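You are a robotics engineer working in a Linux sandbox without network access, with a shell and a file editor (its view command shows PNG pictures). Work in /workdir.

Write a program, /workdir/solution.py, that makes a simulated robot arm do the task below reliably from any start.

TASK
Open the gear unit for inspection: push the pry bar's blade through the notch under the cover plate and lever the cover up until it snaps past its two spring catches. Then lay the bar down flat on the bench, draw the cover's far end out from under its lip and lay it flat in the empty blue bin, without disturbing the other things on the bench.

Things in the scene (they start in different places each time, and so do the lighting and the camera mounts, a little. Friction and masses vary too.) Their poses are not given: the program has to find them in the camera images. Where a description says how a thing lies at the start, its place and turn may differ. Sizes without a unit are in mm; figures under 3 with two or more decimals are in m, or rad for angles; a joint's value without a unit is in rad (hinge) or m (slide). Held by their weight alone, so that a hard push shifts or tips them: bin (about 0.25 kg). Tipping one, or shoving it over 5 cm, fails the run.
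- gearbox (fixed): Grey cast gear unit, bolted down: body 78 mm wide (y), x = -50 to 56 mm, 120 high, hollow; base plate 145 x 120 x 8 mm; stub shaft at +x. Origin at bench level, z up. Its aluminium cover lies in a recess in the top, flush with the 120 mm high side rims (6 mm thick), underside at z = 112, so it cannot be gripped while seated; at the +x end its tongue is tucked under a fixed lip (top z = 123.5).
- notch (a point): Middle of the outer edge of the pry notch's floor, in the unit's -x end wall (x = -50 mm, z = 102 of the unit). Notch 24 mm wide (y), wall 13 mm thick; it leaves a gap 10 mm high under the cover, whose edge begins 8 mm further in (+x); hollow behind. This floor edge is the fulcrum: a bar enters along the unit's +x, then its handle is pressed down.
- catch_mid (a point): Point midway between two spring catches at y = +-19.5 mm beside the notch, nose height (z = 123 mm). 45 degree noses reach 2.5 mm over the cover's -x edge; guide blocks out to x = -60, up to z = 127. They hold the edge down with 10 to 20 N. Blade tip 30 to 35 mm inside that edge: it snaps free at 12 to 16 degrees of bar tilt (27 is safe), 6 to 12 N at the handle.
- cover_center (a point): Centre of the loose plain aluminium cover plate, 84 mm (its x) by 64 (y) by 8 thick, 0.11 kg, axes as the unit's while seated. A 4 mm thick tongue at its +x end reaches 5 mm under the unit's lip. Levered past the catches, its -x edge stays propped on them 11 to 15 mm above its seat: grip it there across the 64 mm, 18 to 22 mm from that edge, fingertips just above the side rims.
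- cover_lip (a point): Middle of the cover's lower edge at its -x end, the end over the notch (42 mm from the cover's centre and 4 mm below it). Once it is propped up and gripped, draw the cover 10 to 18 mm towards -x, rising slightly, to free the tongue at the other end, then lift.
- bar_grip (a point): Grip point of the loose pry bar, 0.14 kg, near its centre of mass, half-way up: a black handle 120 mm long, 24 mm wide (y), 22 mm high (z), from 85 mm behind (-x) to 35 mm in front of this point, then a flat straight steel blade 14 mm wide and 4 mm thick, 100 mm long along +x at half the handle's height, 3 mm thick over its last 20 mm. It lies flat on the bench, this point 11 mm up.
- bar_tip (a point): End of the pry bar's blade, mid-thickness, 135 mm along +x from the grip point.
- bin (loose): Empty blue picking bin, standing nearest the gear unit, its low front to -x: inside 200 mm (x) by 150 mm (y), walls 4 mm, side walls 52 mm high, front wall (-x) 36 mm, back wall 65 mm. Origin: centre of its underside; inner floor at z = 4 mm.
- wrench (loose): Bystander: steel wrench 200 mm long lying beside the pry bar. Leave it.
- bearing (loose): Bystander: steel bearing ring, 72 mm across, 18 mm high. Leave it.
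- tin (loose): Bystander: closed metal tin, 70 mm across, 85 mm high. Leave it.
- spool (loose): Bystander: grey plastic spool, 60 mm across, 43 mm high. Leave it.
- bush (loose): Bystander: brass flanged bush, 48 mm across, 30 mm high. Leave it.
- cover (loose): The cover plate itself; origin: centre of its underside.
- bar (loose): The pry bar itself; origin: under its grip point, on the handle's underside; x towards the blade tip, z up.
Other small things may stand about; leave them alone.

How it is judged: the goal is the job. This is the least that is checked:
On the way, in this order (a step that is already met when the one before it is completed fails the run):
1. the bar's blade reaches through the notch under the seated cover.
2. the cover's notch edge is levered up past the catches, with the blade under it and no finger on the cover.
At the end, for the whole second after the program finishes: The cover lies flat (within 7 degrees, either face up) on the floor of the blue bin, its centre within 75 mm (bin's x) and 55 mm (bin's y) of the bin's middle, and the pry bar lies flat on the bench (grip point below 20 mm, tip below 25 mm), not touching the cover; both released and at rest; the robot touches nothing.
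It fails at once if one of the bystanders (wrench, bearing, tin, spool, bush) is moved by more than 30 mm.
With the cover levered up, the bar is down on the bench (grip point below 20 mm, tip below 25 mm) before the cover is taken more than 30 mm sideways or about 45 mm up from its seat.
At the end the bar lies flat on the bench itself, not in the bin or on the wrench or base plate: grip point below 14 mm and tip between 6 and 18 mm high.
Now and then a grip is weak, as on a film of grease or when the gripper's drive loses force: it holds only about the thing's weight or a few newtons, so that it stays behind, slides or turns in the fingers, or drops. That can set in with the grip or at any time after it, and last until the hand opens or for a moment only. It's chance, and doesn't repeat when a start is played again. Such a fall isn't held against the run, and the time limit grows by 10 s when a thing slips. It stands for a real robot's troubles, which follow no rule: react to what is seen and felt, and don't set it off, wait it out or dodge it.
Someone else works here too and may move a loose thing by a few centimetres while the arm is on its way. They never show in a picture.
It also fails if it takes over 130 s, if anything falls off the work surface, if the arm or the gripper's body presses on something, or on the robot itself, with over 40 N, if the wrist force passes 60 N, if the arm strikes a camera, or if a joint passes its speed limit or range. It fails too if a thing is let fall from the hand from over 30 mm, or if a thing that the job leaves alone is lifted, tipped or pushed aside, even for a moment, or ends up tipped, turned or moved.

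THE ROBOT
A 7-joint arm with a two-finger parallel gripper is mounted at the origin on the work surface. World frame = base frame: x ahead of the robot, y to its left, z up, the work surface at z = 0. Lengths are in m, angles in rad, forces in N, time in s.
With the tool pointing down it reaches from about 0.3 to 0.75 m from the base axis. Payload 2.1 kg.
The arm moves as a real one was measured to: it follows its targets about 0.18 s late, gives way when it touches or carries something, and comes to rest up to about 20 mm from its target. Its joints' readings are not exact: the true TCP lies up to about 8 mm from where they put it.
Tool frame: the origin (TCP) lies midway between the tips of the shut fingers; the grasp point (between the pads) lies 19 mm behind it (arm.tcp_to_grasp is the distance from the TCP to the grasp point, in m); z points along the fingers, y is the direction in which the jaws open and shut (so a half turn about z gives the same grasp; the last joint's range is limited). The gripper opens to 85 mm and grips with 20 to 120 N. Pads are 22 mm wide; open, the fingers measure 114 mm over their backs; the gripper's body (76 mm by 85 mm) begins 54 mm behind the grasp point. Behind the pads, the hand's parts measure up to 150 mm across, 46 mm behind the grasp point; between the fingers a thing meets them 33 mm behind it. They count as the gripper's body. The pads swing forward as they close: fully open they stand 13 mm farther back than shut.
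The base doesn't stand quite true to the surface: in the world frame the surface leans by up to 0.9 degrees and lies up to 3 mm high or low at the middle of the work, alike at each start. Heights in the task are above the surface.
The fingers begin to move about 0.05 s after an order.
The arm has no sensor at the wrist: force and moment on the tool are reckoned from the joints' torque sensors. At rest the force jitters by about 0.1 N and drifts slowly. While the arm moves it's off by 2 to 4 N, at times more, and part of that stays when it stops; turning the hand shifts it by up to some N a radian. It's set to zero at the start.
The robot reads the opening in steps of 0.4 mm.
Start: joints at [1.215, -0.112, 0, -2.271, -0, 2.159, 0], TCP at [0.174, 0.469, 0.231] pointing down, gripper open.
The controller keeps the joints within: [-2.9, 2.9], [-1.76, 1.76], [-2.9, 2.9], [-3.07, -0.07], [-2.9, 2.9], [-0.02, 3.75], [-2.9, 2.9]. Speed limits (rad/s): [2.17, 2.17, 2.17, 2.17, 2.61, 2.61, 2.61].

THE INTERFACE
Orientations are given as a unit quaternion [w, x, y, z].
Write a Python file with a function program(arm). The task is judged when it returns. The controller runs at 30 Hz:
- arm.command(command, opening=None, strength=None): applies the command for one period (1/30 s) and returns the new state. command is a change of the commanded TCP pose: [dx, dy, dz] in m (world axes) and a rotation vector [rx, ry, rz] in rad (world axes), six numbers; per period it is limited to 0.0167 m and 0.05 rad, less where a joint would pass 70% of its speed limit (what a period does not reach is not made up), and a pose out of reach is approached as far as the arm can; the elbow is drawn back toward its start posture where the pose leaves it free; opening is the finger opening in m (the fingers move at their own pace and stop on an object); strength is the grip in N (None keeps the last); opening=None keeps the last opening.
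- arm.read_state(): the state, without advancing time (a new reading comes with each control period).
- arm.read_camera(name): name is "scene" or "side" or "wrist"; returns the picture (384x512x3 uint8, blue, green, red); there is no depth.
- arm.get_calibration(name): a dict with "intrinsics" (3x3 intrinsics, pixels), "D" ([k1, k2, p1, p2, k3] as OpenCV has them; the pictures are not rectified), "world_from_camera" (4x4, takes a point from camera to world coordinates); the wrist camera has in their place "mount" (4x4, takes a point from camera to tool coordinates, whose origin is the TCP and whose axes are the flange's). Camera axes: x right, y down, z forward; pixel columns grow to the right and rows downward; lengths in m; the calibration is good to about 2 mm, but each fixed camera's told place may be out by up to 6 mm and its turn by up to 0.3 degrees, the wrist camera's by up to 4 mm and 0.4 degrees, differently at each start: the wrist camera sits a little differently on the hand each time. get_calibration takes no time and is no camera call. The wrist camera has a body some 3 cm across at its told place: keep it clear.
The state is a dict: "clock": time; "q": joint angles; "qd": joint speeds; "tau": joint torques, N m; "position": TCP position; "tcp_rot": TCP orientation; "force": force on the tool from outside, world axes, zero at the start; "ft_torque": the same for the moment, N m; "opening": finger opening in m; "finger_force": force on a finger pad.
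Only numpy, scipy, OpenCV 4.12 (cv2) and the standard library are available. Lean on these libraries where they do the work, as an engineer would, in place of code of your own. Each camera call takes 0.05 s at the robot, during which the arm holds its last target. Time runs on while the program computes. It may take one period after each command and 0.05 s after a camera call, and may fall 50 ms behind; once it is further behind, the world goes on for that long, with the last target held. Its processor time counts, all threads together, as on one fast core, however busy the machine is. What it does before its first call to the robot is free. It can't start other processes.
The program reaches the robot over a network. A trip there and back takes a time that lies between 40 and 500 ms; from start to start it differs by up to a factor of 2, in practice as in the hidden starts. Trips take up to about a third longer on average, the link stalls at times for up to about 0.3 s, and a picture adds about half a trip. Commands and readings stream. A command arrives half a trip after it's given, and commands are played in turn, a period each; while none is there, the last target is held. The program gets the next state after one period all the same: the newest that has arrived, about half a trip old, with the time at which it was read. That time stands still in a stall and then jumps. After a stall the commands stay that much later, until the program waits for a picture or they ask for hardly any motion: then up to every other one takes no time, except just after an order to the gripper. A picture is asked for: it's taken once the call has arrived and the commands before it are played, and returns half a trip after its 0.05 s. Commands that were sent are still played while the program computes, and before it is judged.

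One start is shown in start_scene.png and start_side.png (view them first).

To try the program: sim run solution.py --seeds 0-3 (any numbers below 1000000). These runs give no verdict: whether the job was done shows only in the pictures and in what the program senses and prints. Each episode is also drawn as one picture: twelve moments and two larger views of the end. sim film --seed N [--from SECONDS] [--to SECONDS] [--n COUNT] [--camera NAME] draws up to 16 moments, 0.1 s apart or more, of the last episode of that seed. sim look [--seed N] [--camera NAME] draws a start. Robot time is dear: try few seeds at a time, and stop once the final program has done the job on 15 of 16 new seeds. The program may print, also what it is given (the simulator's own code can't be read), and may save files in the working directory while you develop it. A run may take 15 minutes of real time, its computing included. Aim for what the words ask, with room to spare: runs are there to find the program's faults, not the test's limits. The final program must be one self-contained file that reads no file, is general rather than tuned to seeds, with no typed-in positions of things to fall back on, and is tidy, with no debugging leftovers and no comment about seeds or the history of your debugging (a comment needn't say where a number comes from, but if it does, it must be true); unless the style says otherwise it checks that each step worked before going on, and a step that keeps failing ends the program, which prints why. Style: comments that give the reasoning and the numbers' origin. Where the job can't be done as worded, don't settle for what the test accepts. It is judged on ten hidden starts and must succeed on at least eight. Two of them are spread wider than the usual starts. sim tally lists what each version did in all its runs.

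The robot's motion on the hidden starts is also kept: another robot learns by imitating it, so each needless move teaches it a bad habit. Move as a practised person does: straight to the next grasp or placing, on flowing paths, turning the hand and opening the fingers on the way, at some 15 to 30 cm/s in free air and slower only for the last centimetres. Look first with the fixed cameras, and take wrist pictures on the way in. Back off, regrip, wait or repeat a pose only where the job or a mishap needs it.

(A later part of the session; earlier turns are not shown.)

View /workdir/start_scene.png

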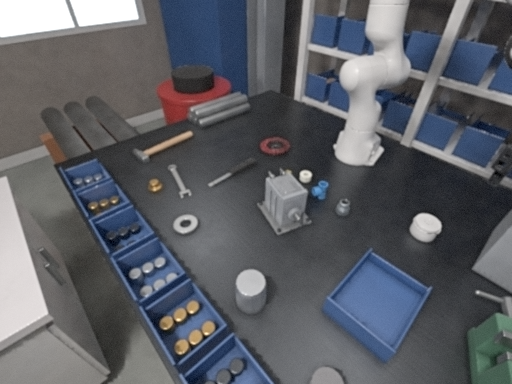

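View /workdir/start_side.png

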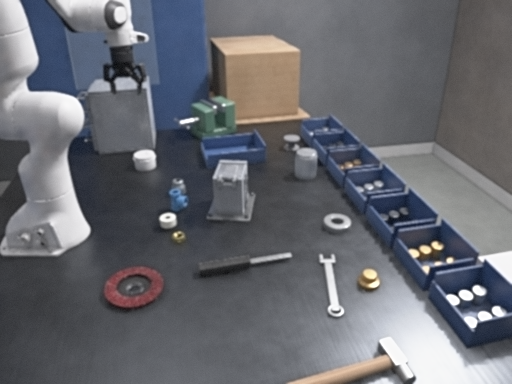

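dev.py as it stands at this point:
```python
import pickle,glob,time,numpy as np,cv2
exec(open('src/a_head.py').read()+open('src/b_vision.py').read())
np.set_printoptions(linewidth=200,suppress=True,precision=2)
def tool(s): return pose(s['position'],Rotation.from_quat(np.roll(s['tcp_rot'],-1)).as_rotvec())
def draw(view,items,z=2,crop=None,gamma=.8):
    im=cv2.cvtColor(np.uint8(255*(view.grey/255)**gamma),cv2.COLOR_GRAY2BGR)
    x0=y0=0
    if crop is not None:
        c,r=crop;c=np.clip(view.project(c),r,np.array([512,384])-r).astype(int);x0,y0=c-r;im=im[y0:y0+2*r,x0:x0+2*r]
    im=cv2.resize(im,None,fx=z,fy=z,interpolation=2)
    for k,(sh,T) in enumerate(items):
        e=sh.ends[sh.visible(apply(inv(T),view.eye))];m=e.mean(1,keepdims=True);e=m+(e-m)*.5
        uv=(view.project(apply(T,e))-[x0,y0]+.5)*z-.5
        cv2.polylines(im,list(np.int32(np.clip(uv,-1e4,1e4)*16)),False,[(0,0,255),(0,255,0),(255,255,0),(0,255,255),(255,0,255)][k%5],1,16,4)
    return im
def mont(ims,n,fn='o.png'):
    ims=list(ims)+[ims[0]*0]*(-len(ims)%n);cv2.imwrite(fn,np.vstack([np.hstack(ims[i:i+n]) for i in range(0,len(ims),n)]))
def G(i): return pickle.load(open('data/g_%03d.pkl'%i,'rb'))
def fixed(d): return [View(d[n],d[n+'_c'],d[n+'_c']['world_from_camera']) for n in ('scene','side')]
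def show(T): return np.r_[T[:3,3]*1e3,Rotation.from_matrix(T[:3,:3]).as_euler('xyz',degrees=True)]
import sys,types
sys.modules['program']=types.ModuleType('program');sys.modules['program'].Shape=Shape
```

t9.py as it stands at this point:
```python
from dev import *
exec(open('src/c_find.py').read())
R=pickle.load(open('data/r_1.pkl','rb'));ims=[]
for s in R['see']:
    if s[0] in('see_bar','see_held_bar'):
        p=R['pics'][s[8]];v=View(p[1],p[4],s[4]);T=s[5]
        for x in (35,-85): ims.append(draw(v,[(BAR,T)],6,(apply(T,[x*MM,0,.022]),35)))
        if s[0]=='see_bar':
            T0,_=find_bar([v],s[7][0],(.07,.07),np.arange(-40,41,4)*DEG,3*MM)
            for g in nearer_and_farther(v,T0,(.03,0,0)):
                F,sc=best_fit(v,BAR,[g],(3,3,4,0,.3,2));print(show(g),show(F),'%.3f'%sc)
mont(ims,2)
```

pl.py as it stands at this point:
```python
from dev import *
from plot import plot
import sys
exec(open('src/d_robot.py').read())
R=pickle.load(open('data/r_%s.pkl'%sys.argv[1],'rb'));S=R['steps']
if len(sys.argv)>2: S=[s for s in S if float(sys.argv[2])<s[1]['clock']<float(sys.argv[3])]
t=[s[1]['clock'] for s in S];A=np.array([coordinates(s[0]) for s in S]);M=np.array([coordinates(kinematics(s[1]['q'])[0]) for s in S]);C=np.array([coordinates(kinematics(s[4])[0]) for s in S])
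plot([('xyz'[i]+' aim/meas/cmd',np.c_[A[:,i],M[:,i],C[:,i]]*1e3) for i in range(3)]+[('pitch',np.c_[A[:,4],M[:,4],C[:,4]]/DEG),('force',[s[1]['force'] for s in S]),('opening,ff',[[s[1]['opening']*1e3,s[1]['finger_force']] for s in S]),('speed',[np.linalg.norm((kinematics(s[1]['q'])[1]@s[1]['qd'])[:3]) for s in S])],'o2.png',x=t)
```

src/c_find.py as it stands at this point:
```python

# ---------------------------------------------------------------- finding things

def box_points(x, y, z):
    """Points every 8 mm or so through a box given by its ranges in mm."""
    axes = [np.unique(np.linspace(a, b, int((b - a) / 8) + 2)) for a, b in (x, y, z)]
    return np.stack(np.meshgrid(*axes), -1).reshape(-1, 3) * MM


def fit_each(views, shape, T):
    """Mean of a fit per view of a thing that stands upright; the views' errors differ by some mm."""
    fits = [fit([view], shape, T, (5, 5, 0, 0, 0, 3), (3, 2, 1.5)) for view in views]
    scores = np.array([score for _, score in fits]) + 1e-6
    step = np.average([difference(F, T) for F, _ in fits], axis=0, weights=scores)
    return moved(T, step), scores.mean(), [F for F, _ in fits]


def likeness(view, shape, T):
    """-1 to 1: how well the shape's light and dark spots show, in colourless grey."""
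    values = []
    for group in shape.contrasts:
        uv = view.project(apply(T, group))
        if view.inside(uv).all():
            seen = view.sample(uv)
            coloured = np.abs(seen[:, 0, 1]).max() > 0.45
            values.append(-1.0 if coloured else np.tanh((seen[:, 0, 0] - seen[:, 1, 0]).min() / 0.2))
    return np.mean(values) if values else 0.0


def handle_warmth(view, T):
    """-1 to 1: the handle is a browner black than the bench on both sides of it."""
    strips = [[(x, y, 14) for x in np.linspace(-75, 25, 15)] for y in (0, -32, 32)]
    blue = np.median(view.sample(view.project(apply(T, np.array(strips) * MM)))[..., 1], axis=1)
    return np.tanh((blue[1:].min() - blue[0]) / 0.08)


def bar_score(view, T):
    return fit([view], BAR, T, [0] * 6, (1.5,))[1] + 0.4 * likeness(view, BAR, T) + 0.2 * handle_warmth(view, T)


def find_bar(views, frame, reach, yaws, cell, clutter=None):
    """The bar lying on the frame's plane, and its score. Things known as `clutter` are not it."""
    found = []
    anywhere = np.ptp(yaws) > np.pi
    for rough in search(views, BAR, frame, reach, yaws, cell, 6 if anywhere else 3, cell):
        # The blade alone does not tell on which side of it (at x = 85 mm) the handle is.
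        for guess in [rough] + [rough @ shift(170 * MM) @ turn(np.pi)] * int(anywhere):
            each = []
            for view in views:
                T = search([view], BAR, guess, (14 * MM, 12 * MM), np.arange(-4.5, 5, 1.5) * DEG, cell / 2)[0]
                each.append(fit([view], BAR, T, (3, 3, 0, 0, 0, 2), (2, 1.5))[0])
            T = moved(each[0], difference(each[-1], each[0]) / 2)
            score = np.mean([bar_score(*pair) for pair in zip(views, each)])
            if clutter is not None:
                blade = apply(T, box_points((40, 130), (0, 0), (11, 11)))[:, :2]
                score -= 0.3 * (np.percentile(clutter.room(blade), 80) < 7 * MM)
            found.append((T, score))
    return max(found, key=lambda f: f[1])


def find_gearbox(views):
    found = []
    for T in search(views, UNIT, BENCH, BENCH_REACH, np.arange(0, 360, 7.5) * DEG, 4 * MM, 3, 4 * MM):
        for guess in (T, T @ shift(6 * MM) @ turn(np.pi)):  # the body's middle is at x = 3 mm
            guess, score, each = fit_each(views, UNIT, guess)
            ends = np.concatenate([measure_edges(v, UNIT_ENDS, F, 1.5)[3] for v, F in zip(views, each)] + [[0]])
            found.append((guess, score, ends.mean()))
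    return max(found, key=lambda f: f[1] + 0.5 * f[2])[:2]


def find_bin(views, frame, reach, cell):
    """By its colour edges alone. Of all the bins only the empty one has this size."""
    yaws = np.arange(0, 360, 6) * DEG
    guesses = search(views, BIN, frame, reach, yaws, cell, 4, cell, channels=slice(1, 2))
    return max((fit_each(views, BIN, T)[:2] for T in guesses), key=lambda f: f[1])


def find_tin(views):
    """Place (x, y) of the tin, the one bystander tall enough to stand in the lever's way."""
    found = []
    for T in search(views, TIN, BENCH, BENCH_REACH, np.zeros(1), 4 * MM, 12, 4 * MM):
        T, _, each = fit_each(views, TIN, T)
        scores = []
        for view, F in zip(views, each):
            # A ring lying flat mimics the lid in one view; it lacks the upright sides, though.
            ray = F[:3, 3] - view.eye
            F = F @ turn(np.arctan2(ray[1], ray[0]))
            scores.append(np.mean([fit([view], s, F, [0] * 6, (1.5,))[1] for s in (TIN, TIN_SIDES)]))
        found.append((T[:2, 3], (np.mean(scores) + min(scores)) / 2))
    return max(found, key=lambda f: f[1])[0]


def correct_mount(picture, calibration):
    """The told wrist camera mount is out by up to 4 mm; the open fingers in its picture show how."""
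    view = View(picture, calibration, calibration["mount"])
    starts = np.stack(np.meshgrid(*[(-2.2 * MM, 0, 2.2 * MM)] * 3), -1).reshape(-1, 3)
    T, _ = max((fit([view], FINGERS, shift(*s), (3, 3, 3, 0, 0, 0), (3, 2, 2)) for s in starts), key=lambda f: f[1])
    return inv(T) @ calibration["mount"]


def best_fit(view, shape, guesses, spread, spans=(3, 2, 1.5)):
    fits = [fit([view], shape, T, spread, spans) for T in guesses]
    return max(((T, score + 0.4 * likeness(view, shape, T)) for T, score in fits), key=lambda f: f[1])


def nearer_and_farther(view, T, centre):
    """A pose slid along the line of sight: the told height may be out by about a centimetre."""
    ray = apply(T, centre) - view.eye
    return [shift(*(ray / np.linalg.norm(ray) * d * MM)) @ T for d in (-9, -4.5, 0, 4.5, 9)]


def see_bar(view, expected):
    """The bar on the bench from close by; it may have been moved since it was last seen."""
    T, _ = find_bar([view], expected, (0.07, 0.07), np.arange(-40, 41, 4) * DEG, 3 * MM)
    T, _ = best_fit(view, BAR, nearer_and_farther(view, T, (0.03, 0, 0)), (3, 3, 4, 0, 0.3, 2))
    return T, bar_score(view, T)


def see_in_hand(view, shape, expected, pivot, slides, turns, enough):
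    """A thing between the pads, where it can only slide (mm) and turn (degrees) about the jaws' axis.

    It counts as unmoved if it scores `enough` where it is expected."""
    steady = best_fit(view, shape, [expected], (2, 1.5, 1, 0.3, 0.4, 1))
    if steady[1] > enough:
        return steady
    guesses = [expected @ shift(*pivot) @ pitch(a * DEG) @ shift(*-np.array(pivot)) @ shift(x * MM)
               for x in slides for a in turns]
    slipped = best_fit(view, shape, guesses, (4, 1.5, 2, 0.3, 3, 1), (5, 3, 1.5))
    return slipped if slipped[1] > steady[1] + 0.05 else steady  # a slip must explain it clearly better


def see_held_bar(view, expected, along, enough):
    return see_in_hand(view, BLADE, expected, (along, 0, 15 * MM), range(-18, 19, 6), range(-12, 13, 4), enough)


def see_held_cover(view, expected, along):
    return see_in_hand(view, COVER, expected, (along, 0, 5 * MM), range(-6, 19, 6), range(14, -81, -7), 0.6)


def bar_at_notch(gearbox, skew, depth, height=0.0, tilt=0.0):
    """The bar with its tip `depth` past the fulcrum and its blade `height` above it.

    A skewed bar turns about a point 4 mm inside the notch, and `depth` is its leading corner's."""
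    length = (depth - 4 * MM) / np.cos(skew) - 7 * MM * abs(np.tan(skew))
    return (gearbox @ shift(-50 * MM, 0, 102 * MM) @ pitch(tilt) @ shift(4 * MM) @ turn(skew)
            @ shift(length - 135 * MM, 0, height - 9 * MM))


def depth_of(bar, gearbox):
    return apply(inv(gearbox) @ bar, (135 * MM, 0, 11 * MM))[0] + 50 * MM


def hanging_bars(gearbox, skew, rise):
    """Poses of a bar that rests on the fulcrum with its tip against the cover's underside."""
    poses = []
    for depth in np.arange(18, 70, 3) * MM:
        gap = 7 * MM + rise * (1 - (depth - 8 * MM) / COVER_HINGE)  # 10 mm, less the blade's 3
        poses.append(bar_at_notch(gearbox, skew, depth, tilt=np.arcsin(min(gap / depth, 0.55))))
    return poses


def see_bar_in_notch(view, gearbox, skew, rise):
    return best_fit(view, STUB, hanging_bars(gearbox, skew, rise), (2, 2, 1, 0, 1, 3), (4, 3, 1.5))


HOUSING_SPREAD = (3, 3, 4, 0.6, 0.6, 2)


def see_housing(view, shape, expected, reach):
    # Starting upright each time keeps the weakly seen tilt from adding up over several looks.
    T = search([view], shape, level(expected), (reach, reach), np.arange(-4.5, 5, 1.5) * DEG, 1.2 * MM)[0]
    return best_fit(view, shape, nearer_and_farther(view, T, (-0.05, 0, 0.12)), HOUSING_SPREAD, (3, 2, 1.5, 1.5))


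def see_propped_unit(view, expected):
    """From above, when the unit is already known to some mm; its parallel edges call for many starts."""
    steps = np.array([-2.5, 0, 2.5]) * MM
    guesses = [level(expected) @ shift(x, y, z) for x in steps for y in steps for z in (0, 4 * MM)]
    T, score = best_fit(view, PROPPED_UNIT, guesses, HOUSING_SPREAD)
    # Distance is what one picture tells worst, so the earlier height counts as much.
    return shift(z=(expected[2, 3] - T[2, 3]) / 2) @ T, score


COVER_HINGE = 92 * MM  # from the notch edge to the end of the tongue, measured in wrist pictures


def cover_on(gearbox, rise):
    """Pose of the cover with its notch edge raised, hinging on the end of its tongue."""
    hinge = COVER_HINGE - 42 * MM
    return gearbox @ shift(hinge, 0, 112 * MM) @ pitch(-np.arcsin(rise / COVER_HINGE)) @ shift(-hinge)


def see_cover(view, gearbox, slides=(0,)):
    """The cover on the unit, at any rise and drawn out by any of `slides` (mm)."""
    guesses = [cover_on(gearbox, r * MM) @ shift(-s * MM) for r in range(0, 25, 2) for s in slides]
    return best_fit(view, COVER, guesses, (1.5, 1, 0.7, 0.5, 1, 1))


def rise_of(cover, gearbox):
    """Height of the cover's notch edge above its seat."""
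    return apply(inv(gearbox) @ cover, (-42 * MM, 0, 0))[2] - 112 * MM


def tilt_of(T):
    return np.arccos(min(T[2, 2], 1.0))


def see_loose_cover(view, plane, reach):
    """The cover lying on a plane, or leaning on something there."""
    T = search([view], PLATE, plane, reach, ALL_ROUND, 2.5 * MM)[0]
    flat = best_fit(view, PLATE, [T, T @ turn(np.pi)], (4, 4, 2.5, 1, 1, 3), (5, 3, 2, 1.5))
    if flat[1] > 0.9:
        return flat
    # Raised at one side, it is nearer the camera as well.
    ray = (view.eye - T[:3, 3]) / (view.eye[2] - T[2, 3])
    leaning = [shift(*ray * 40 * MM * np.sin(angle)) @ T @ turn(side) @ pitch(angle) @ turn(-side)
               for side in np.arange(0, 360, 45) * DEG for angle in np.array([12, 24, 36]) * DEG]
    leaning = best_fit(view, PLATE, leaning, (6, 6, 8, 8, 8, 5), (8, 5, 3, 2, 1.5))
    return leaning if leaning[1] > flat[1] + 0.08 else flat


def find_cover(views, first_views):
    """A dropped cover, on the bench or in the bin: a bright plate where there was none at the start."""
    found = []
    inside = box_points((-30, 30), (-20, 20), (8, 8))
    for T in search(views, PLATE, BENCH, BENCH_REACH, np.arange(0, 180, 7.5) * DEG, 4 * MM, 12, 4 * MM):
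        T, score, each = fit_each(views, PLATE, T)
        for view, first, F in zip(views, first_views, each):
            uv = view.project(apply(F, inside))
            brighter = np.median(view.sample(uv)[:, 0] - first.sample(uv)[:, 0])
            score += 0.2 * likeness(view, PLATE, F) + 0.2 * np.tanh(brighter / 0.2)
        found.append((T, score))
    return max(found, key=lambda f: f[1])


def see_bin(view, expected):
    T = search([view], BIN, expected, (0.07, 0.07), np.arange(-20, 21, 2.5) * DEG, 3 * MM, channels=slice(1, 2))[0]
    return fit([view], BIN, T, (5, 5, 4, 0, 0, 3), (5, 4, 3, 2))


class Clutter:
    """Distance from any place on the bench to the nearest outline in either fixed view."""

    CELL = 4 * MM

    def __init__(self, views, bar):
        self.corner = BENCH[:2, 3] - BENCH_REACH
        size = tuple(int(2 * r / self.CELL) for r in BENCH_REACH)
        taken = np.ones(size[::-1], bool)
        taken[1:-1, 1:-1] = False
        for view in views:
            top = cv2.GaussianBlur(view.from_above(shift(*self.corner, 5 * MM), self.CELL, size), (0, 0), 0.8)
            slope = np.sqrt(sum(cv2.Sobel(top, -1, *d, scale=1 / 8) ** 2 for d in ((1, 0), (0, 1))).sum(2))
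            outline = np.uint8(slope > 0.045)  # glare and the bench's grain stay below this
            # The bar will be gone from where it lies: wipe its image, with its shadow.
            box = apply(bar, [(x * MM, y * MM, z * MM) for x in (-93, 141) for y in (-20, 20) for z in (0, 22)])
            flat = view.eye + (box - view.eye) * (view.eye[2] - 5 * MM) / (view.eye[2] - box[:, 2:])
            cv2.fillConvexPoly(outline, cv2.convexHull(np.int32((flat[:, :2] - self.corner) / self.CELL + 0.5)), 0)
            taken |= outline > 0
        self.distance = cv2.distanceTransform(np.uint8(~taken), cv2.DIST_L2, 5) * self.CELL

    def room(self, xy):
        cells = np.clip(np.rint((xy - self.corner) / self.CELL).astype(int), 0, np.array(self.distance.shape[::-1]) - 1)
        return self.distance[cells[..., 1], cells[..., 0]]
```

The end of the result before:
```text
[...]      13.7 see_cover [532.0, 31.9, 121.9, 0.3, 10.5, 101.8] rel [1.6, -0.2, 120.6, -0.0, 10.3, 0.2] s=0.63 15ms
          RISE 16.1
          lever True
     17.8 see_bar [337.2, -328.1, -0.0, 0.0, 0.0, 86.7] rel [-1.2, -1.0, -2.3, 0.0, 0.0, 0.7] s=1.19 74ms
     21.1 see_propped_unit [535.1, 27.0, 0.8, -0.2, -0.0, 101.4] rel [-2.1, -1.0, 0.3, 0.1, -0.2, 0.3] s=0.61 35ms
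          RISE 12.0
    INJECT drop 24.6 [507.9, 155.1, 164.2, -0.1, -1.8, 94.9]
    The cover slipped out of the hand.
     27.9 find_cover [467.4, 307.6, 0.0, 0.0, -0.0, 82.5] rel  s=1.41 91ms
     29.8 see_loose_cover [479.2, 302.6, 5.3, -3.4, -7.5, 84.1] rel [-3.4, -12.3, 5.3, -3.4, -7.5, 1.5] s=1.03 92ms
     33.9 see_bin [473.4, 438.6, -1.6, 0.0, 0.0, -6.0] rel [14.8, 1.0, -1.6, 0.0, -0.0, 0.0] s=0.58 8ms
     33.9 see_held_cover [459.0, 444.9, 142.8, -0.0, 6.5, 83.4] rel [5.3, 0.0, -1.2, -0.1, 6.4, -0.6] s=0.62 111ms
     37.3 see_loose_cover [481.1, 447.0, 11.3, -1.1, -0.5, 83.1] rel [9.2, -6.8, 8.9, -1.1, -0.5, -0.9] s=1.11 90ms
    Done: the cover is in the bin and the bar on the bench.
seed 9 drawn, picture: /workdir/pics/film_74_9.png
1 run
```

```bash
cd /workdir; cat > t9.py <<'E'
from dev import *
exec(open('src/c_find.py').read())
ims=[]
for seed in sys.argv[1:]:
  R=pickle.load(open('data/r_%s.pkl'%seed,'rb'))
  for s in R['see']:
    if s[0] in('see_loose_cover','see_held_cover'):
        p=R['pics'][s[8]];v=View(p[1],p[4],s[4]);T=s[5]
        ims.append(draw(v,[(PLATE,T)],3,(T[:3,3],110)))
mont(ims,3)
E
python3 t9.py 9 8 12; python3 pl.py 8 6 18
```

View /workdir/o.png

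View /workdir/o2.png

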